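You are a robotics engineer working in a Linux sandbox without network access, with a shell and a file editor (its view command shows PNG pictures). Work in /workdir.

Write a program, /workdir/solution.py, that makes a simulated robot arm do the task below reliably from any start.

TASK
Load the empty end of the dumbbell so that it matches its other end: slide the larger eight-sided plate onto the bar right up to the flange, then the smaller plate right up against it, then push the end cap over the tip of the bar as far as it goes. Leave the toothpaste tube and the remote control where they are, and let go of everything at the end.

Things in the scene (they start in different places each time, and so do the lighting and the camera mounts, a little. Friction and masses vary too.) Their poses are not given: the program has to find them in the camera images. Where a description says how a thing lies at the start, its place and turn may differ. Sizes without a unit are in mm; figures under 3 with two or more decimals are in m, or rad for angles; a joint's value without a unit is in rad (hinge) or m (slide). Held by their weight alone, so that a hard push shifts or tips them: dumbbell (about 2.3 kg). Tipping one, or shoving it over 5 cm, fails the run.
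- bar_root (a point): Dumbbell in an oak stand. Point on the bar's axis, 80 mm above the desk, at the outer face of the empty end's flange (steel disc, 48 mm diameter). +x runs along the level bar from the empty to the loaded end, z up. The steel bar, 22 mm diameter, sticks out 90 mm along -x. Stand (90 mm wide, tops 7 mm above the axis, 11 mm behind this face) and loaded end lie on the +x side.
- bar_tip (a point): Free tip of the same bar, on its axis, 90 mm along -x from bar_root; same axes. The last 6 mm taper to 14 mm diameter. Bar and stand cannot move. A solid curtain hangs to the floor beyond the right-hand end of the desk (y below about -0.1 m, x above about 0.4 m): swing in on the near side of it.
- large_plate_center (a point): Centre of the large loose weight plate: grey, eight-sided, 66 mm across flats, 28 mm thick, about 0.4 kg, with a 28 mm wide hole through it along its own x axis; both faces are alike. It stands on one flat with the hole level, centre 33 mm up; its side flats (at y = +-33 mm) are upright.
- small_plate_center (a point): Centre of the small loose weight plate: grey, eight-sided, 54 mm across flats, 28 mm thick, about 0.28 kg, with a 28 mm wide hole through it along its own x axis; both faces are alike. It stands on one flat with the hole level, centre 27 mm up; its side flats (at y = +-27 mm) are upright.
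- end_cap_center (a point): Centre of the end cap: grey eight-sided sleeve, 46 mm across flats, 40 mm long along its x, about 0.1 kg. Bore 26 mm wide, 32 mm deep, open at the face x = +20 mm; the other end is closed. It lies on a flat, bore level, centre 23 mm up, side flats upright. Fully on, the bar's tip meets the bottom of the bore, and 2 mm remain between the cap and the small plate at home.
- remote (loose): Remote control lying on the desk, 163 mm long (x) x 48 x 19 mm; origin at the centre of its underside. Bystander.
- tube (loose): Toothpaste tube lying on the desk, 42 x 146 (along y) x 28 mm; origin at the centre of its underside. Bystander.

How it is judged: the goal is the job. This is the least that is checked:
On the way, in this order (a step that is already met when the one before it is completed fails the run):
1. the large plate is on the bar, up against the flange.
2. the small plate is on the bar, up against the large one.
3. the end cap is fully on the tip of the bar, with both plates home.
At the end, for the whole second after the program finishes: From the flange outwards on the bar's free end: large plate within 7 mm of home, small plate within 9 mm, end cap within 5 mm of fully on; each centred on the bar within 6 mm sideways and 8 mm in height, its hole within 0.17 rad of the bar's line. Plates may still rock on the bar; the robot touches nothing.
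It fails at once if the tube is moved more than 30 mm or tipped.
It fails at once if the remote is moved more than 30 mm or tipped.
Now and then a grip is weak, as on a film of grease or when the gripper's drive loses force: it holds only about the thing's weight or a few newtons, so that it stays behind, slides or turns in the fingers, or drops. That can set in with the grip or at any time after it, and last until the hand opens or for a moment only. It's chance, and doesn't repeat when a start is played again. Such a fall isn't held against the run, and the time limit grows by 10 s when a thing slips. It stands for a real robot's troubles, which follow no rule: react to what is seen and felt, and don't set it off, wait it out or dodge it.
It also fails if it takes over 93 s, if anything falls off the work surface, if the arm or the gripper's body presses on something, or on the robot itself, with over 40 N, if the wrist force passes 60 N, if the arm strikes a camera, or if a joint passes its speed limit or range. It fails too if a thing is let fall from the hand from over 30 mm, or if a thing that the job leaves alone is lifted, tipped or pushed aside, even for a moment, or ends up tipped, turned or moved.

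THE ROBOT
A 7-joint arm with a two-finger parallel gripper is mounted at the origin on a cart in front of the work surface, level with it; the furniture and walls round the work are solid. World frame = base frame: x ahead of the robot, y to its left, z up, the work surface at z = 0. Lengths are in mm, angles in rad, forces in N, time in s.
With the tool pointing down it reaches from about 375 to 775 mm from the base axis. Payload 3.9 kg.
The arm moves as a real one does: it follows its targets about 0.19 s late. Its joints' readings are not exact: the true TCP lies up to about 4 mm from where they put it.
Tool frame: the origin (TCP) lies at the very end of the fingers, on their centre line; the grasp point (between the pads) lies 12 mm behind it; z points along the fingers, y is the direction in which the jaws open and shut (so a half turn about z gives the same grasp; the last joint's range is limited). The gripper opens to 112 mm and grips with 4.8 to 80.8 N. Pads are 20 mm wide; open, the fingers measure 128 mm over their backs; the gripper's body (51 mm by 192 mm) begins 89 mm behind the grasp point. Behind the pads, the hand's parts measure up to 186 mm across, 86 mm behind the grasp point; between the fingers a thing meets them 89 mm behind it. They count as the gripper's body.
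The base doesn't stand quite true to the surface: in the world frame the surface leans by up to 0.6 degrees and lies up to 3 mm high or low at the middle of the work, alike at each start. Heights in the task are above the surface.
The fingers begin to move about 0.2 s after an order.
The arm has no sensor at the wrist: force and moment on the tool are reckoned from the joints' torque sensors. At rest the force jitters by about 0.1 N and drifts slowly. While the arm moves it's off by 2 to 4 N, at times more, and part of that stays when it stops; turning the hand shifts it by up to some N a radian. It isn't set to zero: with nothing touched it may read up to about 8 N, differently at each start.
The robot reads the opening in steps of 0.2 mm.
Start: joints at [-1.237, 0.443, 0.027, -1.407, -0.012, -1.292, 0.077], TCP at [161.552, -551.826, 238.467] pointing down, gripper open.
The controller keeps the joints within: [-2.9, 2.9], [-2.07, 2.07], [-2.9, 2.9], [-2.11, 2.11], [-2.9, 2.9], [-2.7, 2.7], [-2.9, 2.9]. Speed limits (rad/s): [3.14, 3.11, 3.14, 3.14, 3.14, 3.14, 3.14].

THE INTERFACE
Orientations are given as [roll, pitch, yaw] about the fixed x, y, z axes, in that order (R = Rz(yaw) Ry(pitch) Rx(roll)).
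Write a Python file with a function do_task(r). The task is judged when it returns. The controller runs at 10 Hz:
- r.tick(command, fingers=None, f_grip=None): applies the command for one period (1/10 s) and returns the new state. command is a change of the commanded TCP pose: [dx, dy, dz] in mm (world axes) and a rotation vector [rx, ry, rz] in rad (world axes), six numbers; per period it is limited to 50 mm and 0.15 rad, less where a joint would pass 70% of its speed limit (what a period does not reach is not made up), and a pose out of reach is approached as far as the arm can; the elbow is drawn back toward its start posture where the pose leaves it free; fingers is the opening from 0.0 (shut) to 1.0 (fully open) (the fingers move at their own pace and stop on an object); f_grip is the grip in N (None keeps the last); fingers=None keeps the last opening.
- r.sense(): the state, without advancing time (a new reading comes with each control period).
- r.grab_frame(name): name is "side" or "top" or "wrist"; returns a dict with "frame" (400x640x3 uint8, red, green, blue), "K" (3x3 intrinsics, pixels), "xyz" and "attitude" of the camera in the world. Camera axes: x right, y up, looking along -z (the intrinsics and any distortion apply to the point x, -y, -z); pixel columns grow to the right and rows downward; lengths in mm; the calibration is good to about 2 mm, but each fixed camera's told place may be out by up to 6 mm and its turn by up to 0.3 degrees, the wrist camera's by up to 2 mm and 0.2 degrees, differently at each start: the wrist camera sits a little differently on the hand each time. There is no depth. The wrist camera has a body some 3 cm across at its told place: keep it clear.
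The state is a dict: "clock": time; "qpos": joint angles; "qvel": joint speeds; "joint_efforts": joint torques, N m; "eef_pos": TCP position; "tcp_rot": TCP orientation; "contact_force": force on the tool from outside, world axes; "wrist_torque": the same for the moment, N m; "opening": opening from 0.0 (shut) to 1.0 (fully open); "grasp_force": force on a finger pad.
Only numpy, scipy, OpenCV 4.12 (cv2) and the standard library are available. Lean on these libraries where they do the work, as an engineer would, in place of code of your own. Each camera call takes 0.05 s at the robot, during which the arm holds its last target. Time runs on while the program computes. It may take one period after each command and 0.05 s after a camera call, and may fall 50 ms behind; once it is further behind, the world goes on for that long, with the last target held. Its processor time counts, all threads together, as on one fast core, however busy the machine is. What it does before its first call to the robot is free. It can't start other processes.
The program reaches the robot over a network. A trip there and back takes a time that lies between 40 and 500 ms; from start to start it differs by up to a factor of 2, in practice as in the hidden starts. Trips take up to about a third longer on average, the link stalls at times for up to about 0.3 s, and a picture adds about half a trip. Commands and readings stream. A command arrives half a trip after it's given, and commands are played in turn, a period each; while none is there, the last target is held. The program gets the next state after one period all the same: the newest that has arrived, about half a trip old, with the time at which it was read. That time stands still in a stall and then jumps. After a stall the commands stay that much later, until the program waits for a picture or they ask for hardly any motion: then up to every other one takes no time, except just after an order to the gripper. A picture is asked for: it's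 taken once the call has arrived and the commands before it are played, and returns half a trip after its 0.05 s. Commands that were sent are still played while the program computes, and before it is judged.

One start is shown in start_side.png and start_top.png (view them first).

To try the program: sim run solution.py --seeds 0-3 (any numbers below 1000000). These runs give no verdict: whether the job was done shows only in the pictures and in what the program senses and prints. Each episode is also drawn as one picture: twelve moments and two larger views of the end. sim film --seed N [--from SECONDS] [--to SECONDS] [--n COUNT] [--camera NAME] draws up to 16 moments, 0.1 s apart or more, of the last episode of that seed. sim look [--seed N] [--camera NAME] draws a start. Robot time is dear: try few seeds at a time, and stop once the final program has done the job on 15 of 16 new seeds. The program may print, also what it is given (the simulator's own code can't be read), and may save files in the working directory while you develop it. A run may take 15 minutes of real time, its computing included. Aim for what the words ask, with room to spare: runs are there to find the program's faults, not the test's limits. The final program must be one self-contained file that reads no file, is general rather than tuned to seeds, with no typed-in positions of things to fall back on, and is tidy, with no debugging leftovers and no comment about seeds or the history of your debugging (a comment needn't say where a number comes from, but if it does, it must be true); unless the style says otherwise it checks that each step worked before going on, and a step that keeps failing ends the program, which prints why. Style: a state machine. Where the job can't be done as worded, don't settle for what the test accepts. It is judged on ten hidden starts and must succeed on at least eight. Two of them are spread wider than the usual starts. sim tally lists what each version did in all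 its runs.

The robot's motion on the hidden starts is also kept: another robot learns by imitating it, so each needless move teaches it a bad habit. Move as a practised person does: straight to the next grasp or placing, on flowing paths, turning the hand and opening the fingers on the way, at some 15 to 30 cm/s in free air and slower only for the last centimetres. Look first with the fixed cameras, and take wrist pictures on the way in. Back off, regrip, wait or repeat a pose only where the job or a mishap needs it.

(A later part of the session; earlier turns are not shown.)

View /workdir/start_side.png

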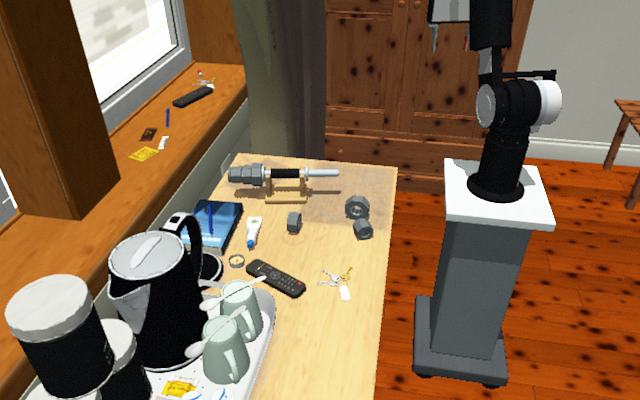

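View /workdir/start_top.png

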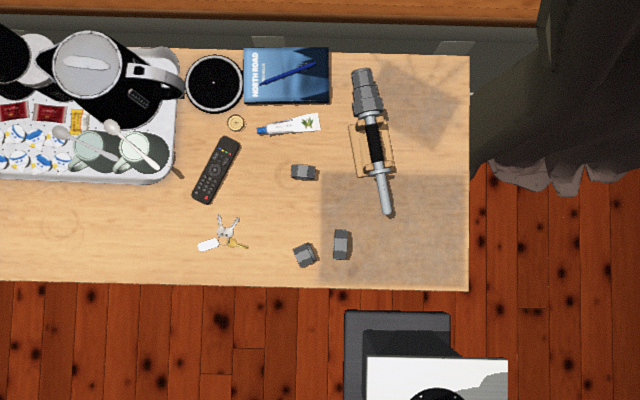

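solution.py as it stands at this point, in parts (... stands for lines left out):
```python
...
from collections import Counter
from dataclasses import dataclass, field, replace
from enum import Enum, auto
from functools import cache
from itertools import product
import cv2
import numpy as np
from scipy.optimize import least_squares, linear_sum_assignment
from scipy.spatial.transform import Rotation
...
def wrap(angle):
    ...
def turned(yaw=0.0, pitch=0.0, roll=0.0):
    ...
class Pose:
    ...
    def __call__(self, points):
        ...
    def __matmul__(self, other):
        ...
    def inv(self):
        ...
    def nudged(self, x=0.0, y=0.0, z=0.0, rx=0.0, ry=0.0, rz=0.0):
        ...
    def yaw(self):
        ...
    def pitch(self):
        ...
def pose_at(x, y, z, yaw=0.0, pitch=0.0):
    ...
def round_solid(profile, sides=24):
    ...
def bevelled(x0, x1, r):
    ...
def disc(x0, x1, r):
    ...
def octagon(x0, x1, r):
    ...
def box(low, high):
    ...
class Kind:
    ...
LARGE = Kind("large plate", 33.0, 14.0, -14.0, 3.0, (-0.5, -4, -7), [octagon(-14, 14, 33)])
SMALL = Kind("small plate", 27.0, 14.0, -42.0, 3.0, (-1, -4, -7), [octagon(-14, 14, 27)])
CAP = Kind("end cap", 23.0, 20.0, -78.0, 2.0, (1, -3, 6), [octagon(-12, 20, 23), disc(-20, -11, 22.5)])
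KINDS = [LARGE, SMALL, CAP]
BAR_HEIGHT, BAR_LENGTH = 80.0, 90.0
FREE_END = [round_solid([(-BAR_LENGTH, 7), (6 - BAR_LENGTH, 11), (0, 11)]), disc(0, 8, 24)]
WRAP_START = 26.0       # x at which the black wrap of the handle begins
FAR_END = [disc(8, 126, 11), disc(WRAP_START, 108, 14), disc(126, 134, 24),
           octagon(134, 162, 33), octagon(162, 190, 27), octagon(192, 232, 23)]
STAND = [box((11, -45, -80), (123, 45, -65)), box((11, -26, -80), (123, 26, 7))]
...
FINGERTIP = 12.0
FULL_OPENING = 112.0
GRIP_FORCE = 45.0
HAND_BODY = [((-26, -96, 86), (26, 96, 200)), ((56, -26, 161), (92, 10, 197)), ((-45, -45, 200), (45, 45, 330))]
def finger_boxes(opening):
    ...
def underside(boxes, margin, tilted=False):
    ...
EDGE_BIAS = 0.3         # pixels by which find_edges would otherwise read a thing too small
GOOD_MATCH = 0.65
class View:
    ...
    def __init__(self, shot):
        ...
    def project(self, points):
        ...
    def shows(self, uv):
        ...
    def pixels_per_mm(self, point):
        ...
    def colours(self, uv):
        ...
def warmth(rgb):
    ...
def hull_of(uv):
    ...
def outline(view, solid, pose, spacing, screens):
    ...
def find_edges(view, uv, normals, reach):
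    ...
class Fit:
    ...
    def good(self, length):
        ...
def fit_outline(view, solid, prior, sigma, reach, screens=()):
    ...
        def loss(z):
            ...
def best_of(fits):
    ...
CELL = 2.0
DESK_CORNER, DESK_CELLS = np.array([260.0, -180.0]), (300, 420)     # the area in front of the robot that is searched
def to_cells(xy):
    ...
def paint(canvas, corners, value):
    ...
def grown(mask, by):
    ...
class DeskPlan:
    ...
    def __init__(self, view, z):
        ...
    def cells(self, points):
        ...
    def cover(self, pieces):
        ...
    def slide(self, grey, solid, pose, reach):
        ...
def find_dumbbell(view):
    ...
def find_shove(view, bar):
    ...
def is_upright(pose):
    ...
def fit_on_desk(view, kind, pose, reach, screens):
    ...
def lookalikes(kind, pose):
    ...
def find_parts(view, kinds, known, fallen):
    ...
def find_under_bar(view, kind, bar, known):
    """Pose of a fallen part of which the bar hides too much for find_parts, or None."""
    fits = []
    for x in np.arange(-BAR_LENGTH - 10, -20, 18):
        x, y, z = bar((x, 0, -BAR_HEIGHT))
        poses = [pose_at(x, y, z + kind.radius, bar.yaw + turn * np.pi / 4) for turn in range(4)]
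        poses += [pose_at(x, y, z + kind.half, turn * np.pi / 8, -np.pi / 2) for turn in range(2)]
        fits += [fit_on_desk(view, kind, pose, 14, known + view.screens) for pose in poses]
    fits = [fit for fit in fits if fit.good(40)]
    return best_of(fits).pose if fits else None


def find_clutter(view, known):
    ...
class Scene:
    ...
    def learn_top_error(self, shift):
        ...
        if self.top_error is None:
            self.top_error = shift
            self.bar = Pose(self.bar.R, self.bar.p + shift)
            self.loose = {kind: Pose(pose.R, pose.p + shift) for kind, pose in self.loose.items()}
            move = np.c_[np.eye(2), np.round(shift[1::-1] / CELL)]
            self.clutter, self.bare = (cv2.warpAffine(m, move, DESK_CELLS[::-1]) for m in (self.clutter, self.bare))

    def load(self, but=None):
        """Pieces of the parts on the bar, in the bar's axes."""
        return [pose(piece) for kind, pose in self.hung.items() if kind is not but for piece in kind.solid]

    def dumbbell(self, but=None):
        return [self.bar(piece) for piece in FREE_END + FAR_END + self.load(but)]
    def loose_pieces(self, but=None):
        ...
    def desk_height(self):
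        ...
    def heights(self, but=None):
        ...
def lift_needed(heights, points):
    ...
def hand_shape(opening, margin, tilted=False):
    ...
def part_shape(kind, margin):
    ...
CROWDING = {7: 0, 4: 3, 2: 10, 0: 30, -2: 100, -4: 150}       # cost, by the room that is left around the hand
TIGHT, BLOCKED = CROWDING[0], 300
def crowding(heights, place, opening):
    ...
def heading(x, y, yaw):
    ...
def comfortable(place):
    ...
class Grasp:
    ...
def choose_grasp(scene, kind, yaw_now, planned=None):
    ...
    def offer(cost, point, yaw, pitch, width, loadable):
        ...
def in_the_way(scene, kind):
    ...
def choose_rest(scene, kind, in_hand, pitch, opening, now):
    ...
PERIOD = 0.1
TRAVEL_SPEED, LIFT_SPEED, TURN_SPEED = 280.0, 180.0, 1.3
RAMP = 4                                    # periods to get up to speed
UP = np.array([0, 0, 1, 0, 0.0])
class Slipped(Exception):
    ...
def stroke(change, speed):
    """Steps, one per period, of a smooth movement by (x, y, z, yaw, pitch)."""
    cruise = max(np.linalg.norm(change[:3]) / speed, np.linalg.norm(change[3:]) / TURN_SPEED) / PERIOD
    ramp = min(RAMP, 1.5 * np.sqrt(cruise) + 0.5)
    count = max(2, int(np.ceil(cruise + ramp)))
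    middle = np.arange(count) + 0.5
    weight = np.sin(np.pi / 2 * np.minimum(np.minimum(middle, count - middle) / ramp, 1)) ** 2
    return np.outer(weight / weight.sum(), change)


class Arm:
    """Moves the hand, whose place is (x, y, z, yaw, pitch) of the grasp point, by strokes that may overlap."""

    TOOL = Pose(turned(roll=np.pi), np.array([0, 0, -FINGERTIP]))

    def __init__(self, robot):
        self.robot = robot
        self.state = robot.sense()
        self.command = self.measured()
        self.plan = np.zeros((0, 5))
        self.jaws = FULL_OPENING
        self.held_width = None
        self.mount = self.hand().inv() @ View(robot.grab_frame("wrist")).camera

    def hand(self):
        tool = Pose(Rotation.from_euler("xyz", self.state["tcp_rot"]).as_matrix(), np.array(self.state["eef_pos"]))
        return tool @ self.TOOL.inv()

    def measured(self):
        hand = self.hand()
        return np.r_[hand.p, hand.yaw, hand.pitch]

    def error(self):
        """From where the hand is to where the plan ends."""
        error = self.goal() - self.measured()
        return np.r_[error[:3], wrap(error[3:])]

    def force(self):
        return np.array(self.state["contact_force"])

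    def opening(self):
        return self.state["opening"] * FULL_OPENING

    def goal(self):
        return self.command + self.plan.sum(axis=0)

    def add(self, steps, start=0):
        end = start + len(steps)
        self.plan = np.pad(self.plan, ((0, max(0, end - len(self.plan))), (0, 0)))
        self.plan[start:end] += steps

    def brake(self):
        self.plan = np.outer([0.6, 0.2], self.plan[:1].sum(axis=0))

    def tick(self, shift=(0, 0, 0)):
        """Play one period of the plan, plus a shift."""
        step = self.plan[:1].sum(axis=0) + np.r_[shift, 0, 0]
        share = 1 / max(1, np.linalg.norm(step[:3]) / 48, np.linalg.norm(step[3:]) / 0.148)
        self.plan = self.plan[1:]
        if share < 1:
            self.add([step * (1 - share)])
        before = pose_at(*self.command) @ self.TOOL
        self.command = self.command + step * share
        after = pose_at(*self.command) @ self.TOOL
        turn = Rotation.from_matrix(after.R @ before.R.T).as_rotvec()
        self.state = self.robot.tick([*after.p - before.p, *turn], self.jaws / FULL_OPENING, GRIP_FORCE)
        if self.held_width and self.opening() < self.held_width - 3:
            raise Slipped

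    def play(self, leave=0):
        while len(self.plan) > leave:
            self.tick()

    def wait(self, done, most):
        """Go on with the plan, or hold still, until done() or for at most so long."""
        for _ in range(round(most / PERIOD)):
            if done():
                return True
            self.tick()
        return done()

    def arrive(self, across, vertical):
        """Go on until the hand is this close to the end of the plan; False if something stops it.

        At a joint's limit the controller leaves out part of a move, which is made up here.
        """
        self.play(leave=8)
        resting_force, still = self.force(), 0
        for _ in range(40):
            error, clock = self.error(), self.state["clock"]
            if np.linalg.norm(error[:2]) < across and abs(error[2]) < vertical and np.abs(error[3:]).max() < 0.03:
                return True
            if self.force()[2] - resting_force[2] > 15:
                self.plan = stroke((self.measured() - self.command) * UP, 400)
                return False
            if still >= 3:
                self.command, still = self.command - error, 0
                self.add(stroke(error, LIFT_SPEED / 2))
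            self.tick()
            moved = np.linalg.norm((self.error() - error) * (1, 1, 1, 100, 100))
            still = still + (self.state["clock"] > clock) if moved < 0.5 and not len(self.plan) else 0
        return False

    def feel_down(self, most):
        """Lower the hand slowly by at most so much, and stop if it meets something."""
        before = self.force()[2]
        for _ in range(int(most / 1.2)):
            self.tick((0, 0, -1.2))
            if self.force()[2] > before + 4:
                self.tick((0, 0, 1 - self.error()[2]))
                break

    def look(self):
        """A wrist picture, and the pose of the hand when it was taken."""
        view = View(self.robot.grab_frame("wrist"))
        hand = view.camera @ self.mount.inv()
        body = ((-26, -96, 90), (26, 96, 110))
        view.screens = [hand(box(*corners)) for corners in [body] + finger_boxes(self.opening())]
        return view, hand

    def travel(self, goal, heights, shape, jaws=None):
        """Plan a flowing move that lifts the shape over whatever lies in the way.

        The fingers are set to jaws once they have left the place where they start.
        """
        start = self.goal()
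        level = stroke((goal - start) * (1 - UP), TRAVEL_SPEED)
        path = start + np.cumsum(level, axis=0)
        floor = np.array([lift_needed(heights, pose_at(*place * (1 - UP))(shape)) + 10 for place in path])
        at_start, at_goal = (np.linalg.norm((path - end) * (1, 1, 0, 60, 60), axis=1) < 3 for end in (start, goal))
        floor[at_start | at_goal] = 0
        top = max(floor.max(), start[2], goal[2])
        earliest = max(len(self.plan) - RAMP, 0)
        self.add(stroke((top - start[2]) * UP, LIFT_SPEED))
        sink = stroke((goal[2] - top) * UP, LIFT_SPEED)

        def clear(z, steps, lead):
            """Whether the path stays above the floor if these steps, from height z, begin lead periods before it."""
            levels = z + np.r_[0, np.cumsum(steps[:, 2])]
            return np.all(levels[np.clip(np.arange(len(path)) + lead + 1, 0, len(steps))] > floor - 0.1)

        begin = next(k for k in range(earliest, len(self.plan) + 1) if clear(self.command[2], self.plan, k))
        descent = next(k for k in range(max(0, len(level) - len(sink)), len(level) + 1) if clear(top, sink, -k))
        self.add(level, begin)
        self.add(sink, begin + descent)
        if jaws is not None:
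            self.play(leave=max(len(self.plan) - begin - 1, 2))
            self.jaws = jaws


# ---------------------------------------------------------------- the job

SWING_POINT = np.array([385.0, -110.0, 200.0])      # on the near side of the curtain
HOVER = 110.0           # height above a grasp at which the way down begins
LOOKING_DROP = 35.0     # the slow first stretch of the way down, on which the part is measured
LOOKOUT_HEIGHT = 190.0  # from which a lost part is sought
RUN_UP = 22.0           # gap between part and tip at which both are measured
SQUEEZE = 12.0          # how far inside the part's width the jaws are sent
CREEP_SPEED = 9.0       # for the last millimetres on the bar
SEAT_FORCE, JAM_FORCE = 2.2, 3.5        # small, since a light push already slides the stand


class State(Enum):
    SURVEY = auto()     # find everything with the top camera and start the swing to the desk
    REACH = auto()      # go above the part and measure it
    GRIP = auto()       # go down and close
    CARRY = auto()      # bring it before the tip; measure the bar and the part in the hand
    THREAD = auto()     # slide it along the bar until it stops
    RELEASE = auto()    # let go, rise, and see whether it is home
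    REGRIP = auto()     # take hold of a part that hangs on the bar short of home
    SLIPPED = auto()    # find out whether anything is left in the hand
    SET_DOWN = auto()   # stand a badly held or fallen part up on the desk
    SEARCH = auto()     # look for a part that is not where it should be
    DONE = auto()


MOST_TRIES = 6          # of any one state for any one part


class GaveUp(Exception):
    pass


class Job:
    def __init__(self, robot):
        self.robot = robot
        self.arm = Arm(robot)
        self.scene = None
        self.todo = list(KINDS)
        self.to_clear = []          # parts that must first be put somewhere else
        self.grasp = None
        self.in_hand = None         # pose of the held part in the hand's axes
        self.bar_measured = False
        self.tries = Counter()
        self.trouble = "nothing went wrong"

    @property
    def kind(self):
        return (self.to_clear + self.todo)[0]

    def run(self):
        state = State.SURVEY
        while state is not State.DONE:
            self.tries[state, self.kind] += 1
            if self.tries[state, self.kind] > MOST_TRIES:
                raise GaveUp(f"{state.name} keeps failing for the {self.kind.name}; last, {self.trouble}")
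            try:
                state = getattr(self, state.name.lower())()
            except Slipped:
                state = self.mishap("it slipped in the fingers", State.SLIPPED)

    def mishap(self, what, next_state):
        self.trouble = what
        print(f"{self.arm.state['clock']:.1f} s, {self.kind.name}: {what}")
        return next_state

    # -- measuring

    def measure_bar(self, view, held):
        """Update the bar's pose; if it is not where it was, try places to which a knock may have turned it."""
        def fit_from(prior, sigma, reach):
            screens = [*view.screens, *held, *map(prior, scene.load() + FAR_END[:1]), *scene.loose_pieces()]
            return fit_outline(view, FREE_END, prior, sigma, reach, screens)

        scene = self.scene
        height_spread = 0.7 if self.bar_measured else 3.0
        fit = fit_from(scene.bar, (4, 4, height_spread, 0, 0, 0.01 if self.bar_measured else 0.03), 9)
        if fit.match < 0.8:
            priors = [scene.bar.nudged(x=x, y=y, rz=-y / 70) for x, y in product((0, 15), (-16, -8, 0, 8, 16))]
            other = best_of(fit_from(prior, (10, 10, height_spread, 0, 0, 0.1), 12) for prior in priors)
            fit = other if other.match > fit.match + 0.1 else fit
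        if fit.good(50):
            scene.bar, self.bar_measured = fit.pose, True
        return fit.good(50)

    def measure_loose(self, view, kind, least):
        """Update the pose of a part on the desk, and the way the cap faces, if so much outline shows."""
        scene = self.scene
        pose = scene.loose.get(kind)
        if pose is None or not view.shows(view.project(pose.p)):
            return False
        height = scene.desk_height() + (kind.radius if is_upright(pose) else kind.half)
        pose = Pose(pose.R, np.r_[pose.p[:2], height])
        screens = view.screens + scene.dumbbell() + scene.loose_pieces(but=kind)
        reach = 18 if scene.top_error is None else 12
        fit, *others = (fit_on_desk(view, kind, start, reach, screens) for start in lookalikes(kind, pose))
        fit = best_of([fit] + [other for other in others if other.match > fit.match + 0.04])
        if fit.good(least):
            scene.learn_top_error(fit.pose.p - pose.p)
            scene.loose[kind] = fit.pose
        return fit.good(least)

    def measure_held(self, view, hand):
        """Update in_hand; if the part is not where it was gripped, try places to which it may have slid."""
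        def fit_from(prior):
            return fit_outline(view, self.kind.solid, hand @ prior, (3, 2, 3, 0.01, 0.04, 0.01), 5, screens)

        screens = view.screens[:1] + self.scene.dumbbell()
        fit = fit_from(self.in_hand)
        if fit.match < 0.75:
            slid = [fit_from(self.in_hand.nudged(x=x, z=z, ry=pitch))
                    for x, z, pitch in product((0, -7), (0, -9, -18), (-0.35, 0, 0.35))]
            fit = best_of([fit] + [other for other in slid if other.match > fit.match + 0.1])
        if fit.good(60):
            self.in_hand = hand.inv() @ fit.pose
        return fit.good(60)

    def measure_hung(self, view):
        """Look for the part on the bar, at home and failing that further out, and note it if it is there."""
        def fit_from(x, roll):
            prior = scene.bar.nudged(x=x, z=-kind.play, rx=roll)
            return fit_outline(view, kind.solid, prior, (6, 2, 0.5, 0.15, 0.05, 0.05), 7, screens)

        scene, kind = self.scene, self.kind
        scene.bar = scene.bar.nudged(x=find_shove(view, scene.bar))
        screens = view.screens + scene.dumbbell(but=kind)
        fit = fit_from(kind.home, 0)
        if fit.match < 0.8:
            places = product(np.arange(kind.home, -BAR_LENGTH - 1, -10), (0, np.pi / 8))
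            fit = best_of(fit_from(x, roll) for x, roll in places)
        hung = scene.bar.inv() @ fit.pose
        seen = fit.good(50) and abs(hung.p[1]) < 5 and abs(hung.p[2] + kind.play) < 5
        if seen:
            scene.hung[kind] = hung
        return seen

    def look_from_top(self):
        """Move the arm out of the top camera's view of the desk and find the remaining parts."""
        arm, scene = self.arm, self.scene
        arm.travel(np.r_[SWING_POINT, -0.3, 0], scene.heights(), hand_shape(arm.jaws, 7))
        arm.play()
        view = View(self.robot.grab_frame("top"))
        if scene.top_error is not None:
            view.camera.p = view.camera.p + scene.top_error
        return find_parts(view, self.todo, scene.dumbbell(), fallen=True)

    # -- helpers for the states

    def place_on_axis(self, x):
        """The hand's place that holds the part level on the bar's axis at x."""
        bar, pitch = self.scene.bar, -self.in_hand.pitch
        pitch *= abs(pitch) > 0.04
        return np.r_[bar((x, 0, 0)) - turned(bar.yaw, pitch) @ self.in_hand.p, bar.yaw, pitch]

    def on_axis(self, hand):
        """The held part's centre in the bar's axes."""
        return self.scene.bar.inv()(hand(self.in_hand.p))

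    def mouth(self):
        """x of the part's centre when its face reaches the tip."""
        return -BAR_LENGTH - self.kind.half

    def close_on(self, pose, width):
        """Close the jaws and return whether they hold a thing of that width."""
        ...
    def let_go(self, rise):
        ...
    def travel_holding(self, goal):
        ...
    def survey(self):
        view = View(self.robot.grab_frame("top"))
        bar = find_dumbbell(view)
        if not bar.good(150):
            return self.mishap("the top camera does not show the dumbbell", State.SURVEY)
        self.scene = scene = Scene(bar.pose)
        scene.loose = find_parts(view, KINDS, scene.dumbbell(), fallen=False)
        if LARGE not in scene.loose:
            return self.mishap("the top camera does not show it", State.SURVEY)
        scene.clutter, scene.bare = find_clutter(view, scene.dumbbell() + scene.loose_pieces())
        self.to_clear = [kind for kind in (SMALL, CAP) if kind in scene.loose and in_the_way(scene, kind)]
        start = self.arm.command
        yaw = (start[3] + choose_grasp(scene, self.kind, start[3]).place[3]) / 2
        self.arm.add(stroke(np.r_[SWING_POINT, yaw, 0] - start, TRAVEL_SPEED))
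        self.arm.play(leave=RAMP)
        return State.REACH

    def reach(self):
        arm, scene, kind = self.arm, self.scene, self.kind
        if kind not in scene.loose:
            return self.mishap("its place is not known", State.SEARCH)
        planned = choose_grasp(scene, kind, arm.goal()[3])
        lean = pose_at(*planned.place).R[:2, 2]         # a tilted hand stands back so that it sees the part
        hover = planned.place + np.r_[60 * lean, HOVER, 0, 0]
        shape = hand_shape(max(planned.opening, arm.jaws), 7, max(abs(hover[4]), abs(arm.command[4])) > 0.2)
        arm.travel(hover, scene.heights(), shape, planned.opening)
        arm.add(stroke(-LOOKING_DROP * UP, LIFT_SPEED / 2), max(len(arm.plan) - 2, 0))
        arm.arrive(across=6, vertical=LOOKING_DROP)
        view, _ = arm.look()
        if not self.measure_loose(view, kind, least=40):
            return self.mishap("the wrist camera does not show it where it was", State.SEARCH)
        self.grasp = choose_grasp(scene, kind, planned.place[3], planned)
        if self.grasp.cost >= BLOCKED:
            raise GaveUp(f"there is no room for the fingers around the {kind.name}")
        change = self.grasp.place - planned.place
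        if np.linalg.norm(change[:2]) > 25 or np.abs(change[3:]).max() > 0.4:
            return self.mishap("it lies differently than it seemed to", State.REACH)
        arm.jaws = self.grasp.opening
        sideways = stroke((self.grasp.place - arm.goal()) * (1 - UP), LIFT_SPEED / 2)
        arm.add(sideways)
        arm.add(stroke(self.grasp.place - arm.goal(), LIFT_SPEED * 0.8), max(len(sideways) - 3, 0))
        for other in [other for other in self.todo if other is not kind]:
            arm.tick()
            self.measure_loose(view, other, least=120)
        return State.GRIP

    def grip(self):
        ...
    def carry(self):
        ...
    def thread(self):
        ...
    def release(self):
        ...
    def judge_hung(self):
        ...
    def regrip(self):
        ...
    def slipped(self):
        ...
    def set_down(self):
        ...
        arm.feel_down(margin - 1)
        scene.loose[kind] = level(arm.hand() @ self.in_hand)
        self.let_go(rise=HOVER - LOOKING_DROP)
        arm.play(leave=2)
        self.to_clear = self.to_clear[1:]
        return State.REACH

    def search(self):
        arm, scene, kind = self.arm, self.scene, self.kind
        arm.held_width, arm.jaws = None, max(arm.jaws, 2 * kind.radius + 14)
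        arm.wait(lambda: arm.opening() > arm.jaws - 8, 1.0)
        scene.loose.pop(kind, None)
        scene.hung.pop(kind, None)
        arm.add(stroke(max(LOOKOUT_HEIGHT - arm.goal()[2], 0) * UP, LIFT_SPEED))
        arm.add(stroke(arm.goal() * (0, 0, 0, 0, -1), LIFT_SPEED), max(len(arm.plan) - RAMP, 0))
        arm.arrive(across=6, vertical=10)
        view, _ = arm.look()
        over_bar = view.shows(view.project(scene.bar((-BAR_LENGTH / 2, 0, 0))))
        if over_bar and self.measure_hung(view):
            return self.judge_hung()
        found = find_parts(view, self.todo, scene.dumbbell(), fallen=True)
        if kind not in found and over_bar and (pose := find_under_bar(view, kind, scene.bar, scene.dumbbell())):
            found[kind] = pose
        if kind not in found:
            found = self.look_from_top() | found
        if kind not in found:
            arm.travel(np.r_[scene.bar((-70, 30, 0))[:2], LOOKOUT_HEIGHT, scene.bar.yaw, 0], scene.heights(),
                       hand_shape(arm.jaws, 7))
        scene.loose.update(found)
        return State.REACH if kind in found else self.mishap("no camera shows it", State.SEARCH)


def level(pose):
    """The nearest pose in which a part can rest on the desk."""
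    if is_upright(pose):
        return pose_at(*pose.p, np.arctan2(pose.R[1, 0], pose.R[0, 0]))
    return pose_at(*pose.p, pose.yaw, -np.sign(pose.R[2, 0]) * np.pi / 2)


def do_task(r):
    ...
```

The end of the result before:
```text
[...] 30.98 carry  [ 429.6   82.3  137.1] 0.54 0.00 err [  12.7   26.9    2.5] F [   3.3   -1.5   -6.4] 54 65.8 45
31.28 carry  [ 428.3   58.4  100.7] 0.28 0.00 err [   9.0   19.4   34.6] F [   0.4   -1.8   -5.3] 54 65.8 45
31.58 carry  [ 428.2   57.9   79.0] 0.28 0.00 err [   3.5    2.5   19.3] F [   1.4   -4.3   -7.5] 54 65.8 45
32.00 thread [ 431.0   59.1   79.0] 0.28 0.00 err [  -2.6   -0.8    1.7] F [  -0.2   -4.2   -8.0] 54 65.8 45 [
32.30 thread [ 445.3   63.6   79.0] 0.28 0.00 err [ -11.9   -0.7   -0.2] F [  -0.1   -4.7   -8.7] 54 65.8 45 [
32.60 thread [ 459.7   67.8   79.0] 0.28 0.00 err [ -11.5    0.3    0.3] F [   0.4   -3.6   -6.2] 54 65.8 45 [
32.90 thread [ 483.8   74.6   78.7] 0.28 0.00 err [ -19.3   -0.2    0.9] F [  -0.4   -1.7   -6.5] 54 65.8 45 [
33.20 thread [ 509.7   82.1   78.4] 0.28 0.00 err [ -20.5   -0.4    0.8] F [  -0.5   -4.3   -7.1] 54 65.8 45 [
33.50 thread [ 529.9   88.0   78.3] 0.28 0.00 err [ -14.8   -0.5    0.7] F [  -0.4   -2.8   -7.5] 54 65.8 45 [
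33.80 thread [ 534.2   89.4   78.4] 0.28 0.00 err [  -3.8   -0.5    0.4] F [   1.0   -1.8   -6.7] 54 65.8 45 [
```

```bash
cd /workdir; python3 - <<'E'
s=open('solution.py').read()
def rep(a,b):
    global s
    assert s.count(a)==1,(s.count(a),a); s=s.replace(a,b)
def between(a,b,new):
    global s
    i=s.index(a); j=s.index(b,i); s=s[:i]+new+s[j:]
between("    def search(self):","def level(",'''    def search(self):
        arm, scene, kind = self.arm, self.scene, self.kind
        arm.jaws = max(arm.jaws, 2 * kind.radius + 14)
        arm.wait(lambda: arm.opening() > arm.jaws - 8, 1.0)
        arm.add(stroke(max(LOOKOUT_HEIGHT - arm.goal()[2], 0) * UP, LIFT_SPEED))
        arm.add(stroke(arm.goal() * (0, 0, 0, 0, -1), LIFT_SPEED), max(len(arm.plan) - RAMP, 0))
        lookouts = [np.r_[scene.bar((x, y, 0))[:2], LOOKOUT_HEIGHT, scene.bar.yaw, 0] for x, y in LOOKOUTS]
        for lookout in [None, "top", *lookouts]:
            if isinstance(lookout, str):
                found = self.look_from_top()
            else:
                if lookout is not None:
                    arm.travel(lookout, scene.heights(), hand_shape(arm.jaws, 7))
                arm.arrive(across=6, vertical=10)
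                view, _ = arm.look()
                over_bar = view.shows(view.project(scene.bar((-BAR_LENGTH / 2, 0, 0))))
                if over_bar and kind not in scene.loose and self.measure_hung(view):
                    return self.judge_hung()
                found = find_parts(view, self.todo, scene.dumbbell(), fallen=True)
                if over_bar and kind not in found | scene.loose:
                    found |= find_under_bar(view, kind, scene.bar, scene.dumbbell() + scene.loose_pieces())
            scene.update(found)
            if not self.missing():
                return State.REACH
        raise GaveUp(f"no camera shows the {self.missing()[0].name}")


''')
# tidier form of the same: one helper per camera
between("    def search(self):","def level(",'''    def search(self):
        arm, scene = self.arm, self.scene
        arm.jaws = max(arm.jaws, 2 * self.kind.radius + 14)
        arm.wait(lambda: arm.opening() > arm.jaws - 8, 1.0)
        arm.add(stroke(max(LOOKOUT_HEIGHT - arm.goal()[2], 0) * UP, LIFT_SPEED))
        arm.add(stroke(arm.goal() * (0, 0, 0, 0, -1), LIFT_SPEED), max(len(arm.plan) - RAMP, 0))
        self.look_around()
        if self.missing():
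            self.look_from_top()
        for x, y in LOOKOUTS:
            if self.missing():
                spot = scene.bar((x, y, 0))[:2]
                arm.travel(np.r_[spot, LOOKOUT_HEIGHT, scene.bar.yaw, 0], scene.heights(), hand_shape(arm.jaws, 7))
                self.look_around()
        if self.missing():
            raise GaveUp(f"no camera shows the {self.missing()[0].name}")
        return self.judge_hung() if self.kind in scene.hung else State.REACH


''')
between("    def look_from_top(","    # -- helpers for the states",'''    def look_around(self):
        """Find the remaining parts in a wrist picture: on the bar, on the desk or under the bar."""
        scene, kind = self.scene, self.kind
        self.arm.arrive(across=6, vertical=10)
        view, _ = self.arm.look()
        over_bar = view.shows(view.project(scene.bar((-BAR_LENGTH / 2, 0, 0))))
        if over_bar and kind in self.missing() and self.measure_hung(view):
            return
        scene.note(find_parts(view, self.todo, scene.dumbbell(), fallen=True))
        if over_bar and kind in self.missing():
            scene.note(find_under_bar(view, kind, scene.bar, scene.dumbbell() + scene.loose_pieces()))

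    def look_from_top(self):
        """Move the arm out of the top camera's view of the desk and find the missing parts."""
        arm, scene = self.arm, self.scene
        arm.travel(np.r_[SWING_POINT, -0.3, 0], scene.heights(), hand_shape(arm.jaws, 7))
        arm.play()
        view = View(self.robot.grab_frame("top"))
        if scene.top_error is not None:
            view.camera.p = view.camera.p + scene.top_error
        found = find_parts(view, self.todo, scene.dumbbell(), fallen=True)
        scene.note({kind: pose for kind, pose in found.items() if kind in self.missing()})

''')
rep('''    def mouth(self):''','''    def missing(self):
        return [kind for kind in self.todo if kind not in self.scene.loose | self.scene.hung]

    def mouth(self):''')
rep('''    def load(self, but=None):''','''    def note(self, found):
        """Take the poses of parts found by a search; whatever was believed to lie there was mistaken."""
        for kind, pose in found.items():
            self.loose = {k: other for k, other in self.loose.items() if np.linalg.norm(other.p - pose.p) > 25}
            self.loose[kind] = pose
            paint(self.clutter, to_cells(pose(part_shape(kind, 8))), 0)

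    def load(self, but=None):''')
rep('''    """Pose of a fallen part of which the bar hides too much for find_parts, or None."""''','''    """Like find_parts, for one fallen part of which the bar hides much."""''')
rep("return best_of(fits).pose if fits else None","return {kind: best_of(fits).pose} if fits else {}")
rep("RUN_UP = 22.0 ","LOOKOUTS = [(-70, 30), (-70, 280), (60, 240)]       # in the bar's axes; together they cover the work area\nRUN_UP = 22.0 ")
rep('''        if kind not in scene.loose:
            return self.mishap("its place is not known", State.SEARCH)''','''        if self.missing():
            return self.mishap(f"the place of the {self.missing()[0].name} is not known", State.SEARCH)''')
rep('''least=40):
''','''least=40):
            del scene.loose[kind]
''')
rep('''        if LARGE not in scene.loose:
            return self.mishap("the top camera does not show it", State.SURVEY)
''','')
rep('''        yaw = (start[3] + choose_grasp(scene, self.kind, start[3]).place[3]) / 2
''','''        yaw = 0.0 if self.missing() else (start[3] + choose_grasp(scene, self.kind, start[3]).place[3]) / 2
''')
open('solution.py','w').write(s)
E
sed -n '/^# -* motion/,$p' solution.py; wc -l solution.py; awk 'length>120' solution.py
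```

```text
# ---------------------------------------------------------------- motion

PERIOD = 0.1
TRAVEL_SPEED, LIFT_SPEED, TURN_SPEED = 280.0, 180.0, 1.3
RAMP = 4                                    # periods to get up to speed
UP = np.array([0, 0, 1, 0, 0.0])


class Slipped(Exception):
    """The fingers have closed on less than the part."""


def stroke(change, speed):
    """Steps, one per period, of a smooth movement by (x, y, z, yaw, pitch)."""
    cruise = max(np.linalg.norm(change[:3]) / speed, np.linalg.norm(change[3:]) / TURN_SPEED) / PERIOD
    ramp = min(RAMP, 1.5 * np.sqrt(cruise) + 0.5)
    count = max(2, int(np.ceil(cruise + ramp)))
    middle = np.arange(count) + 0.5
    weight = np.sin(np.pi / 2 * np.minimum(np.minimum(middle, count - middle) / ramp, 1)) ** 2
    return np.outer(weight / weight.sum(), change)


class Arm:
    """Moves the hand, whose place is (x, y, z, yaw, pitch) of the grasp point, by strokes that may overlap."""

    TOOL = Pose(turned(roll=np.pi), np.array([0, 0, -FINGERTIP]))

    def __init__(self, robot):
        self.robot = robot
        self.state = robot.sense()
        self.command = self.measured()
        self.plan = np.zeros((0, 5))
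        self.jaws = FULL_OPENING
        self.held_width = None
        self.mount = self.hand().inv() @ View(robot.grab_frame("wrist")).camera

    def hand(self):
        tool = Pose(Rotation.from_euler("xyz", self.state["tcp_rot"]).as_matrix(), np.array(self.state["eef_pos"]))
        return tool @ self.TOOL.inv()

    def measured(self):
        hand = self.hand()
        return np.r_[hand.p, hand.yaw, hand.pitch]

    def error(self):
        """From where the hand is to where the plan ends."""
        error = self.goal() - self.measured()
        return np.r_[error[:3], wrap(error[3:])]

    def force(self):
        return np.array(self.state["contact_force"])

    def opening(self):
        return self.state["opening"] * FULL_OPENING

    def goal(self):
        return self.command + self.plan.sum(axis=0)

    def add(self, steps, start=0):
        end = start + len(steps)
        self.plan = np.pad(self.plan, ((0, max(0, end - len(self.plan))), (0, 0)))
        self.plan[start:end] += steps

    def brake(self):
        self.plan = np.outer([0.6, 0.2], self.plan[:1].sum(axis=0))

    def tick(self, shift=(0, 0, 0)):
        """Play one period of the plan, plus a shift."""
        step = self.plan[:1].sum(axis=0) + np.r_[shift, 0, 0]
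        share = 1 / max(1, np.linalg.norm(step[:3]) / 48, np.linalg.norm(step[3:]) / 0.148)
        self.plan = self.plan[1:]
        if share < 1:
            self.add([step * (1 - share)])
        before = pose_at(*self.command) @ self.TOOL
        self.command = self.command + step * share
        after = pose_at(*self.command) @ self.TOOL
        turn = Rotation.from_matrix(after.R @ before.R.T).as_rotvec()
        self.state = self.robot.tick([*after.p - before.p, *turn], self.jaws / FULL_OPENING, GRIP_FORCE)
        if self.held_width and self.opening() < self.held_width - 3:
            raise Slipped

    def play(self, leave=0):
        while len(self.plan) > leave:
            self.tick()

    def wait(self, done, most):
        """Go on with the plan, or hold still, until done() or for at most so long."""
        for _ in range(round(most / PERIOD)):
            if done():
                return True
            self.tick()
        return done()

    def arrive(self, across, vertical):
        """Go on until the hand is this close to the end of the plan; False if something stops it.

        At a joint's limit the controller leaves out part of a move, which is made up here.
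        """
        self.play(leave=8)
        resting_force, still = self.force(), 0
        for _ in range(40):
            error, clock = self.error(), self.state["clock"]
            if np.linalg.norm(error[:2]) < across and abs(error[2]) < vertical and np.abs(error[3:]).max() < 0.03:
                return True
            if self.force()[2] - resting_force[2] > 15:
                self.plan = stroke((self.measured() - self.command) * UP, 400)
                return False
            if still >= 3:
                self.command, still = self.command - error, 0
                self.add(stroke(error, LIFT_SPEED / 2))
            self.tick()
            moved = np.linalg.norm((self.error() - error) * (1, 1, 1, 100, 100))
            still = still + (self.state["clock"] > clock) if moved < 0.5 and not len(self.plan) else 0
        return False

    def feel_down(self, most):
        """Lower the hand slowly by at most so much, and stop if it meets something."""
        before = self.force()[2]
        for _ in range(int(most / 1.2)):
            self.tick((0, 0, -1.2))
            if self.force()[2] > before + 4:
                self.tick((0, 0, 1 - self.error()[2]))
                break

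    def look(self):
        """A wrist picture, and the pose of the hand when it was taken."""
        view = View(self.robot.grab_frame("wrist"))
        hand = view.camera @ self.mount.inv()
        body = ((-26, -96, 90), (26, 96, 110))
        view.screens = [hand(box(*corners)) for corners in [body] + finger_boxes(self.opening())]
        return view, hand

    def travel(self, goal, heights, shape, jaws=None):
        """Plan a flowing move that lifts the shape over whatever lies in the way.

        The fingers are set to jaws once they have left the place where they start.
        """
        start = self.goal()
        level = stroke((goal - start) * (1 - UP), TRAVEL_SPEED)
        path = start + np.cumsum(level, axis=0)
        floor = np.array([lift_needed(heights, pose_at(*place * (1 - UP))(shape)) + 10 for place in path])
        at_start, at_goal = (np.linalg.norm((path - end) * (1, 1, 0, 60, 60), axis=1) < 3 for end in (start, goal))
        floor[at_start | at_goal] = 0
        top = max(floor.max(), start[2], goal[2])
        earliest = max(len(self.plan) - RAMP, 0)
        self.add(stroke((top - start[2]) * UP, LIFT_SPEED))
        sink = stroke((goal[2] - top) * UP, LIFT_SPEED)

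        def clear(z, steps, lead):
            """Whether the path stays above the floor if these steps, from height z, begin lead periods before it."""
            levels = z + np.r_[0, np.cumsum(steps[:, 2])]
            return np.all(levels[np.clip(np.arange(len(path)) + lead + 1, 0, len(steps))] > floor - 0.1)

        begin = next(k for k in range(earliest, len(self.plan) + 1) if clear(self.command[2], self.plan, k))
        descent = next(k for k in range(max(0, len(level) - len(sink)), len(level) + 1) if clear(top, sink, -k))
        self.add(level, begin)
        self.add(sink, begin + descent)
        if jaws is not None:
            self.play(leave=max(len(self.plan) - begin - 1, 2))
            self.jaws = jaws


# ---------------------------------------------------------------- the job

SWING_POINT = np.array([385.0, -110.0, 200.0])      # on the near side of the curtain
HOVER = 110.0           # height above a grasp at which the way down begins
LOOKING_DROP = 35.0     # the slow first stretch of the way down, on which the part is measured
LOOKOUT_HEIGHT = 190.0  # from which a lost part is sought
LOOKOUTS = [(-70, 30), (-70, 280), (60, 240)]       # in the bar's axes; together they cover the work area
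RUN_UP = 22.0           # gap between part and tip at which both are measured
SQUEEZE = 12.0          # how far inside the part's width the jaws are sent
CREEP_SPEED = 9.0       # for the last millimetres on the bar
SEAT_FORCE, JAM_FORCE = 2.2, 3.5        # small, since a light push already slides the stand


class State(Enum):
    SURVEY = auto()     # find everything with the top camera and start the swing to the desk
    REACH = auto()      # go above the part and measure it
    GRIP = auto()       # go down and close
    CARRY = auto()      # bring it before the tip; measure the bar and the part in the hand
    THREAD = auto()     # slide it along the bar until it stops
    RELEASE = auto()    # let go, rise, and see whether it is home
    REGRIP = auto()     # take hold of a part that hangs on the bar short of home
    SLIPPED = auto()    # find out whether anything is left in the hand
    SET_DOWN = auto()   # stand a badly held or fallen part up on the desk
    SEARCH = auto()     # look for a part that is not where it should be
    DONE = auto()


MOST_TRIES = 6          # of any one state for any one part


class GaveUp(Exception):
    pass


class Job:
    def __init__(self, robot):
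        self.robot = robot
        self.arm = Arm(robot)
        self.scene = None
        self.todo = list(KINDS)
        self.to_clear = []          # parts that must first be put somewhere else
        self.grasp = None
        self.in_hand = None         # pose of the held part in the hand's axes
        self.bar_measured = False
        self.tries = Counter()
        self.trouble = "nothing went wrong"

    @property
    def kind(self):
        return (self.to_clear + self.todo)[0]

    def run(self):
        state = State.SURVEY
        while state is not State.DONE:
            self.tries[state, self.kind] += 1
            if self.tries[state, self.kind] > MOST_TRIES:
                raise GaveUp(f"{state.name} keeps failing for the {self.kind.name}; last, {self.trouble}")
            try:
                state = getattr(self, state.name.lower())()
            except Slipped:
                state = self.mishap("it slipped in the fingers", State.SLIPPED)

    def mishap(self, what, next_state):
        self.trouble = what
        print(f"{self.arm.state['clock']:.1f} s, {self.kind.name}: {what}")
        return next_state

    # -- measuring

    def measure_bar(self, view, held):
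        """Update the bar's pose; if it is not where it was, try places to which a knock may have turned it."""
        def fit_from(prior, sigma, reach):
            screens = [*view.screens, *held, *map(prior, scene.load() + FAR_END[:1]), *scene.loose_pieces()]
            return fit_outline(view, FREE_END, prior, sigma, reach, screens)

        scene = self.scene
        height_spread = 0.7 if self.bar_measured else 3.0
        fit = fit_from(scene.bar, (4, 4, height_spread, 0, 0, 0.01 if self.bar_measured else 0.03), 9)
        if fit.match < 0.8:
            priors = [scene.bar.nudged(x=x, y=y, rz=-y / 70) for x, y in product((0, 15), (-16, -8, 0, 8, 16))]
            other = best_of(fit_from(prior, (10, 10, height_spread, 0, 0, 0.1), 12) for prior in priors)
            fit = other if other.match > fit.match + 0.1 else fit
        if fit.good(50):
            scene.bar, self.bar_measured = fit.pose, True
        return fit.good(50)

    def measure_loose(self, view, kind, least):
        """Update the pose of a part on the desk, and the way the cap faces, if so much outline shows."""
        scene = self.scene
        pose = scene.loose.get(kind)
        if pose is None or not view.shows(view.project(pose.p)):
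            return False
        height = scene.desk_height() + (kind.radius if is_upright(pose) else kind.half)
        pose = Pose(pose.R, np.r_[pose.p[:2], height])
        screens = view.screens + scene.dumbbell() + scene.loose_pieces(but=kind)
        reach = 18 if scene.top_error is None else 12
        fit, *others = (fit_on_desk(view, kind, start, reach, screens) for start in lookalikes(kind, pose))
        fit = best_of([fit] + [other for other in others if other.match > fit.match + 0.04])
        if fit.good(least):
            scene.learn_top_error(fit.pose.p - pose.p)
            scene.loose[kind] = fit.pose
        return fit.good(least)

    def measure_held(self, view, hand):
        """Update in_hand; if the part is not where it was gripped, try places to which it may have slid."""
        def fit_from(prior):
            return fit_outline(view, self.kind.solid, hand @ prior, (3, 2, 3, 0.01, 0.04, 0.01), 5, screens)

        screens = view.screens[:1] + self.scene.dumbbell()
        fit = fit_from(self.in_hand)
        if fit.match < 0.75:
            slid = [fit_from(self.in_hand.nudged(x=x, z=z, ry=pitch))
                    for x, z, pitch in product((0, -7), (0, -9, -18), (-0.35, 0, 0.35))]
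            fit = best_of([fit] + [other for other in slid if other.match > fit.match + 0.1])
        if fit.good(60):
            self.in_hand = hand.inv() @ fit.pose
        return fit.good(60)

    def measure_hung(self, view):
        """Look for the part on the bar, at home and failing that further out, and note it if it is there."""
        def fit_from(x, roll):
            prior = scene.bar.nudged(x=x, z=-kind.play, rx=roll)
            return fit_outline(view, kind.solid, prior, (6, 2, 0.5, 0.15, 0.05, 0.05), 7, screens)

        scene, kind = self.scene, self.kind
        scene.bar = scene.bar.nudged(x=find_shove(view, scene.bar))
        screens = view.screens + scene.dumbbell(but=kind)
        fit = fit_from(kind.home, 0)
        if fit.match < 0.8:
            places = product(np.arange(kind.home, -BAR_LENGTH - 1, -10), (0, np.pi / 8))
            fit = best_of(fit_from(x, roll) for x, roll in places)
        hung = scene.bar.inv() @ fit.pose
        seen = fit.good(50) and abs(hung.p[1]) < 5 and abs(hung.p[2] + kind.play) < 5
        if seen:
            scene.hung[kind] = hung
        return seen

    def look_around(self):
        """Find the remaining parts in a wrist picture: on the bar, on the desk or under the bar."""
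        scene, kind = self.scene, self.kind
        self.arm.arrive(across=6, vertical=10)
        view, _ = self.arm.look()
        over_bar = view.shows(view.project(scene.bar((-BAR_LENGTH / 2, 0, 0))))
        if over_bar and kind in self.missing() and self.measure_hung(view):
            return
        scene.note(find_parts(view, self.todo, scene.dumbbell(), fallen=True))
        if over_bar and kind in self.missing():
            scene.note(find_under_bar(view, kind, scene.bar, scene.dumbbell() + scene.loose_pieces()))

    def look_from_top(self):
        """Move the arm out of the top camera's view of the desk and find the missing parts."""
        arm, scene = self.arm, self.scene
        arm.travel(np.r_[SWING_POINT, -0.3, 0], scene.heights(), hand_shape(arm.jaws, 7))
        arm.play()
        view = View(self.robot.grab_frame("top"))
        if scene.top_error is not None:
            view.camera.p = view.camera.p + scene.top_error
        found = find_parts(view, self.todo, scene.dumbbell(), fallen=True)
        scene.note({kind: pose for kind, pose in found.items() if kind in self.missing()})

    # -- helpers for the states

    def place_on_axis(self, x):
        """The hand's place that holds the part level on the bar's axis at x."""
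        bar, pitch = self.scene.bar, -self.in_hand.pitch
        pitch *= abs(pitch) > 0.04
        return np.r_[bar((x, 0, 0)) - turned(bar.yaw, pitch) @ self.in_hand.p, bar.yaw, pitch]

    def on_axis(self, hand):
        """The held part's centre in the bar's axes."""
        return self.scene.bar.inv()(hand(self.in_hand.p))

    def missing(self):
        return [kind for kind in self.todo if kind not in self.scene.loose | self.scene.hung]

    def mouth(self):
        """x of the part's centre when its face reaches the tip."""
        return -BAR_LENGTH - self.kind.half

    def close_on(self, pose, width):
        """Close the jaws and return whether they hold a thing of that width."""
        arm = self.arm
        arm.jaws = width - SQUEEZE
        arm.add(stroke(2.5 * UP, 15))       # keeps the closing hand from pressing the part down
        arm.wait(lambda: arm.opening() < width + 1, 1.2)
        if abs(arm.opening() - width) > 3:
            return False
        arm.held_width = width
        held = arm.hand().inv() @ pose
        self.in_hand = Pose(held.R, held.p * (1, 0, 1))
        return True

    def let_go(self, rise):
        """Open the jaws and start rising."""
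        arm = self.arm
        arm.held_width, arm.jaws = None, self.grasp.opening
        if not arm.wait(lambda: arm.opening() > self.grasp.width + 3, 2.0):
            raise GaveUp(f"the fingers do not open from the {self.kind.name}")
        arm.add(stroke(rise * UP, LIFT_SPEED))

    def travel_holding(self, goal):
        """Plan the way for the held part, first drawing it out if it lies under the bar."""
        arm, scene = self.arm, self.scene
        part = self.in_hand(part_shape(self.kind, 5))
        x, y, z = scene.bar.inv()(pose_at(*arm.goal())(part)).T
        below = (x > -BAR_LENGTH) & (x < 0) & (np.abs(y) < 14)
        if below.any() and z.mean() < -30:
            arm.add(stroke(np.r_[scene.bar.R @ (-BAR_LENGTH - x.max() - 5, 0, 1), 0, 0], LIFT_SPEED / 3))
            arm.play()
        tilted = max(abs(goal[4]), abs(arm.command[4])) > 0.2
        shape = np.vstack([hand_shape(self.grasp.width, 7, tilted), part])
        arm.travel(goal, scene.heights(), shape)

    # -- the states

    def survey(self):
        view = View(self.robot.grab_frame("top"))
        bar = find_dumbbell(view)
        if not bar.good(150):
            return self.mishap("the top camera does not show the dumbbell", State.SURVEY)
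        self.scene = scene = Scene(bar.pose)
        scene.loose = find_parts(view, KINDS, scene.dumbbell(), fallen=False)
        scene.clutter, scene.bare = find_clutter(view, scene.dumbbell() + scene.loose_pieces())
        self.to_clear = [kind for kind in (SMALL, CAP) if kind in scene.loose and in_the_way(scene, kind)]
        start = self.arm.command
        yaw = 0.0 if self.missing() else (start[3] + choose_grasp(scene, self.kind, start[3]).place[3]) / 2
        self.arm.add(stroke(np.r_[SWING_POINT, yaw, 0] - start, TRAVEL_SPEED))
        self.arm.play(leave=RAMP)
        return State.REACH

    def reach(self):
        arm, scene, kind = self.arm, self.scene, self.kind
        if self.missing():
            return self.mishap(f"the place of the {self.missing()[0].name} is not known", State.SEARCH)
        planned = choose_grasp(scene, kind, arm.goal()[3])
        lean = pose_at(*planned.place).R[:2, 2]         # a tilted hand stands back so that it sees the part
        hover = planned.place + np.r_[60 * lean, HOVER, 0, 0]
        shape = hand_shape(max(planned.opening, arm.jaws), 7, max(abs(hover[4]), abs(arm.command[4])) > 0.2)
        arm.travel(hover, scene.heights(), shape, planned.opening)
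        arm.add(stroke(-LOOKING_DROP * UP, LIFT_SPEED / 2), max(len(arm.plan) - 2, 0))
        arm.arrive(across=6, vertical=LOOKING_DROP)
        view, _ = arm.look()
        if not self.measure_loose(view, kind, least=40):
            del scene.loose[kind]
            return self.mishap("the wrist camera does not show it where it was", State.SEARCH)
        self.grasp = choose_grasp(scene, kind, planned.place[3], planned)
        if self.grasp.cost >= BLOCKED:
            raise GaveUp(f"there is no room for the fingers around the {kind.name}")
        change = self.grasp.place - planned.place
        if np.linalg.norm(change[:2]) > 25 or np.abs(change[3:]).max() > 0.4:
            return self.mishap("it lies differently than it seemed to", State.REACH)
        arm.jaws = self.grasp.opening
        sideways = stroke((self.grasp.place - arm.goal()) * (1 - UP), LIFT_SPEED / 2)
        arm.add(sideways)
        arm.add(stroke(self.grasp.place - arm.goal(), LIFT_SPEED * 0.8), max(len(sideways) - 3, 0))
        for other in [other for other in self.todo if other is not kind]:
            arm.tick()
            self.measure_loose(view, other, least=120)
        return State.GRIP

    def grip(self):
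        if not self.arm.arrive(across=3, vertical=11):
            return self.mishap("the hand does not get down to it", State.SEARCH)
        if not self.close_on(self.scene.loose.pop(self.kind), self.grasp.width):
            return self.mishap(f"the jaws closed to {self.arm.opening():.0f} mm", State.SEARCH)
        if self.to_clear or not self.grasp.loadable:
            return State.SET_DOWN
        self.in_hand = Pose(np.eye(3), self.in_hand.p)
        return State.CARRY

    def carry(self):
        arm, kind = self.arm, self.kind
        self.travel_holding(self.place_on_axis(self.mouth() - RUN_UP))
        arm.arrive(across=5, vertical=7)
        view, hand = arm.look()
        if not self.measure_held(view, hand):
            return self.mishap("the wrist camera does not show it in the hand", State.SET_DOWN)
        x, _, z = self.in_hand.p
        if not (10.5 - kind.half < x < 13 and -5 - 0.4 * kind.radius < z < 8 and abs(self.in_hand.pitch) < 0.17):
            return self.mishap("it has moved too far in the fingers", State.SET_DOWN)
        if not self.measure_bar(view, [*map(hand @ self.in_hand, self.kind.solid)]):
            return self.mishap("the wrist camera does not show the tip of the bar", State.CARRY)
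        arm.add(stroke(self.place_on_axis(self.on_axis(pose_at(*arm.goal()))[0]) - arm.goal(), 60))
        return State.THREAD

    def thread(self):
        arm, kind, bar = self.arm, self.kind, self.scene.bar
        speed, forces = 10.0, []
        for count in range(80):
            sent, now = self.on_axis(pose_at(*arm.goal())), self.on_axis(arm.hand())
            forces.append(bar.R[:, 0] @ arm.force())
            push = np.median(forces[-9:-2] or forces) - np.array(forces[-2:])
            if now[0] > kind.home - 3 and (push[-1] > SEAT_FORCE or now[0] > kind.home + 1.5):
                arm.add([np.r_[bar.R[:, 0] * min(now[0] + 1 - sent[0], 0), 0, 0]])
                return State.RELEASE
            if (now[0] > self.mouth() - 3 and push.min() > JAM_FORCE) or sent[0] > kind.home + 12:
                break
            limit = 50 if sent[0] < self.mouth() + 8 else 90
            speed = min(speed + 20, limit, CREEP_SPEED + 4.5 * max(kind.home - 3 - sent[0], 0))
            if now[0] < self.mouth() and np.linalg.norm(now[1:]) > 2.5 and count < 15:
                speed = np.clip((self.mouth() - 3 - sent[0]) / PERIOD, 0, speed)
            trim = np.clip(sent[1:] - 0.2 * now[1:], -5, 5) - sent[1:] if count > 3 else np.zeros(2)
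            arm.tick(bar.R @ np.r_[speed * PERIOD, trim])
        if now[0] > self.mouth() + 26:
            arm.add(stroke(np.r_[bar.R[:, 0] * (now[0] - sent[0]), 0, 0], LIFT_SPEED))
            return self.mishap("it sticks on the bar", State.RELEASE)
        arm.add(stroke(self.place_on_axis(self.mouth() - RUN_UP) - arm.goal(), 80))
        arm.play()
        caught_before = self.tries[State.THREAD, kind] % 2 == 0
        return self.mishap("it catches on the tip", State.SET_DOWN if caught_before else State.CARRY)

    def release(self):
        self.let_go(rise=65)
        self.arm.play(leave=1)
        if not self.measure_hung(self.arm.look()[0]):
            return self.mishap("the wrist camera does not show it on the bar", State.SEARCH)
        return self.judge_hung()

    def judge_hung(self):
        short = self.kind.home - self.scene.hung[self.kind].p[0]
        if short > 2.5:
            return self.mishap(f"it hangs {short:.0f} mm short of home", State.REGRIP)
        self.todo.pop(0)
        if self.todo:
            return State.REACH
        self.arm.play()
        return State.DONE

    def regrip(self):
        arm, scene, kind = self.arm, self.scene, self.kind
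        pose = scene.bar @ scene.hung[kind]
        place = np.r_[pose.p + scene.bar.R @ (kind.holds[0], 0, 0), scene.bar.yaw, 0]
        self.grasp = Grasp(place, 2 * kind.radius, 2 * kind.radius + 18, True)
        arm.travel(place, scene.heights(), hand_shape(self.grasp.opening, 4), self.grasp.opening)
        del scene.hung[kind]
        if not (arm.arrive(across=2.5, vertical=5) and self.close_on(pose, self.grasp.width)):
            return self.mishap("the jaws did not get hold of it on the bar", State.SEARCH)
        self.in_hand = pose_at(*self.in_hand.p, 0, self.in_hand.pitch)
        self.measure_held(*arm.look())
        arm.add(stroke(self.place_on_axis(self.on_axis(arm.hand())[0]) - arm.goal(), 20))
        arm.play()
        return State.THREAD

    def slipped(self):
        arm = self.arm
        arm.held_width = None
        arm.brake()
        if arm.wait(lambda: arm.opening() < arm.jaws + 2 and not len(arm.plan), 0.8):
            return State.SEARCH
        x, y, z = self.on_axis(arm.hand())
        return State.RELEASE if x > self.mouth() + 20 and np.hypot(y, z) < 8 else State.SET_DOWN

    def set_down(self):
        arm, scene, kind = self.arm, self.scene, self.kind
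        axis = self.in_hand.R[:, 0]
        pitch = wrap(2 * np.arctan2(axis[2], axis[0])) / 2 if abs(axis[1]) < 0.7 else 0.0
        pitch *= abs(pitch) < 1.0
        rest = choose_rest(scene, kind, self.in_hand, pitch, self.grasp.opening, arm.goal())
        margin = 22.0 if self.grasp.loadable and not self.to_clear else 4.0     # a slipped part may hang lower
        self.travel_holding(rest + margin * UP)
        arm.arrive(across=5, vertical=2)
        arm.feel_down(margin - 1)
        scene.loose[kind] = level(arm.hand() @ self.in_hand)
        self.let_go(rise=HOVER - LOOKING_DROP)
        arm.play(leave=2)
        self.to_clear = self.to_clear[1:]
        return State.REACH

    def search(self):
        arm, scene = self.arm, self.scene
        arm.jaws = max(arm.jaws, 2 * self.kind.radius + 14)
        arm.wait(lambda: arm.opening() > arm.jaws - 8, 1.0)
        arm.add(stroke(max(LOOKOUT_HEIGHT - arm.goal()[2], 0) * UP, LIFT_SPEED))
        arm.add(stroke(arm.goal() * (0, 0, 0, 0, -1), LIFT_SPEED), max(len(arm.plan) - RAMP, 0))
        self.look_around()
        if self.missing():
            self.look_from_top()
        for x, y in LOOKOUTS:
            if self.missing():
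                spot = scene.bar((x, y, 0))[:2]
                arm.travel(np.r_[spot, LOOKOUT_HEIGHT, scene.bar.yaw, 0], scene.heights(), hand_shape(arm.jaws, 7))
                self.look_around()
        if self.missing():
            raise GaveUp(f"no camera shows the {self.missing()[0].name}")
        return self.judge_hung() if self.kind in scene.hung else State.REACH


def level(pose):
    """The nearest pose in which a part can rest on the desk."""
    if is_upright(pose):
        return pose_at(*pose.p, np.arctan2(pose.R[1, 0], pose.R[0, 0]))
    return pose_at(*pose.p, pose.yaw, -np.sign(pose.R[2, 0]) * np.pi / 2)


def do_task(r):
    try:
        Job(r).run()
        print("Both plates and the end cap are home.")
    except GaveUp as reason:
        print(f"Giving up: {reason}.")
1166 solution.py
```

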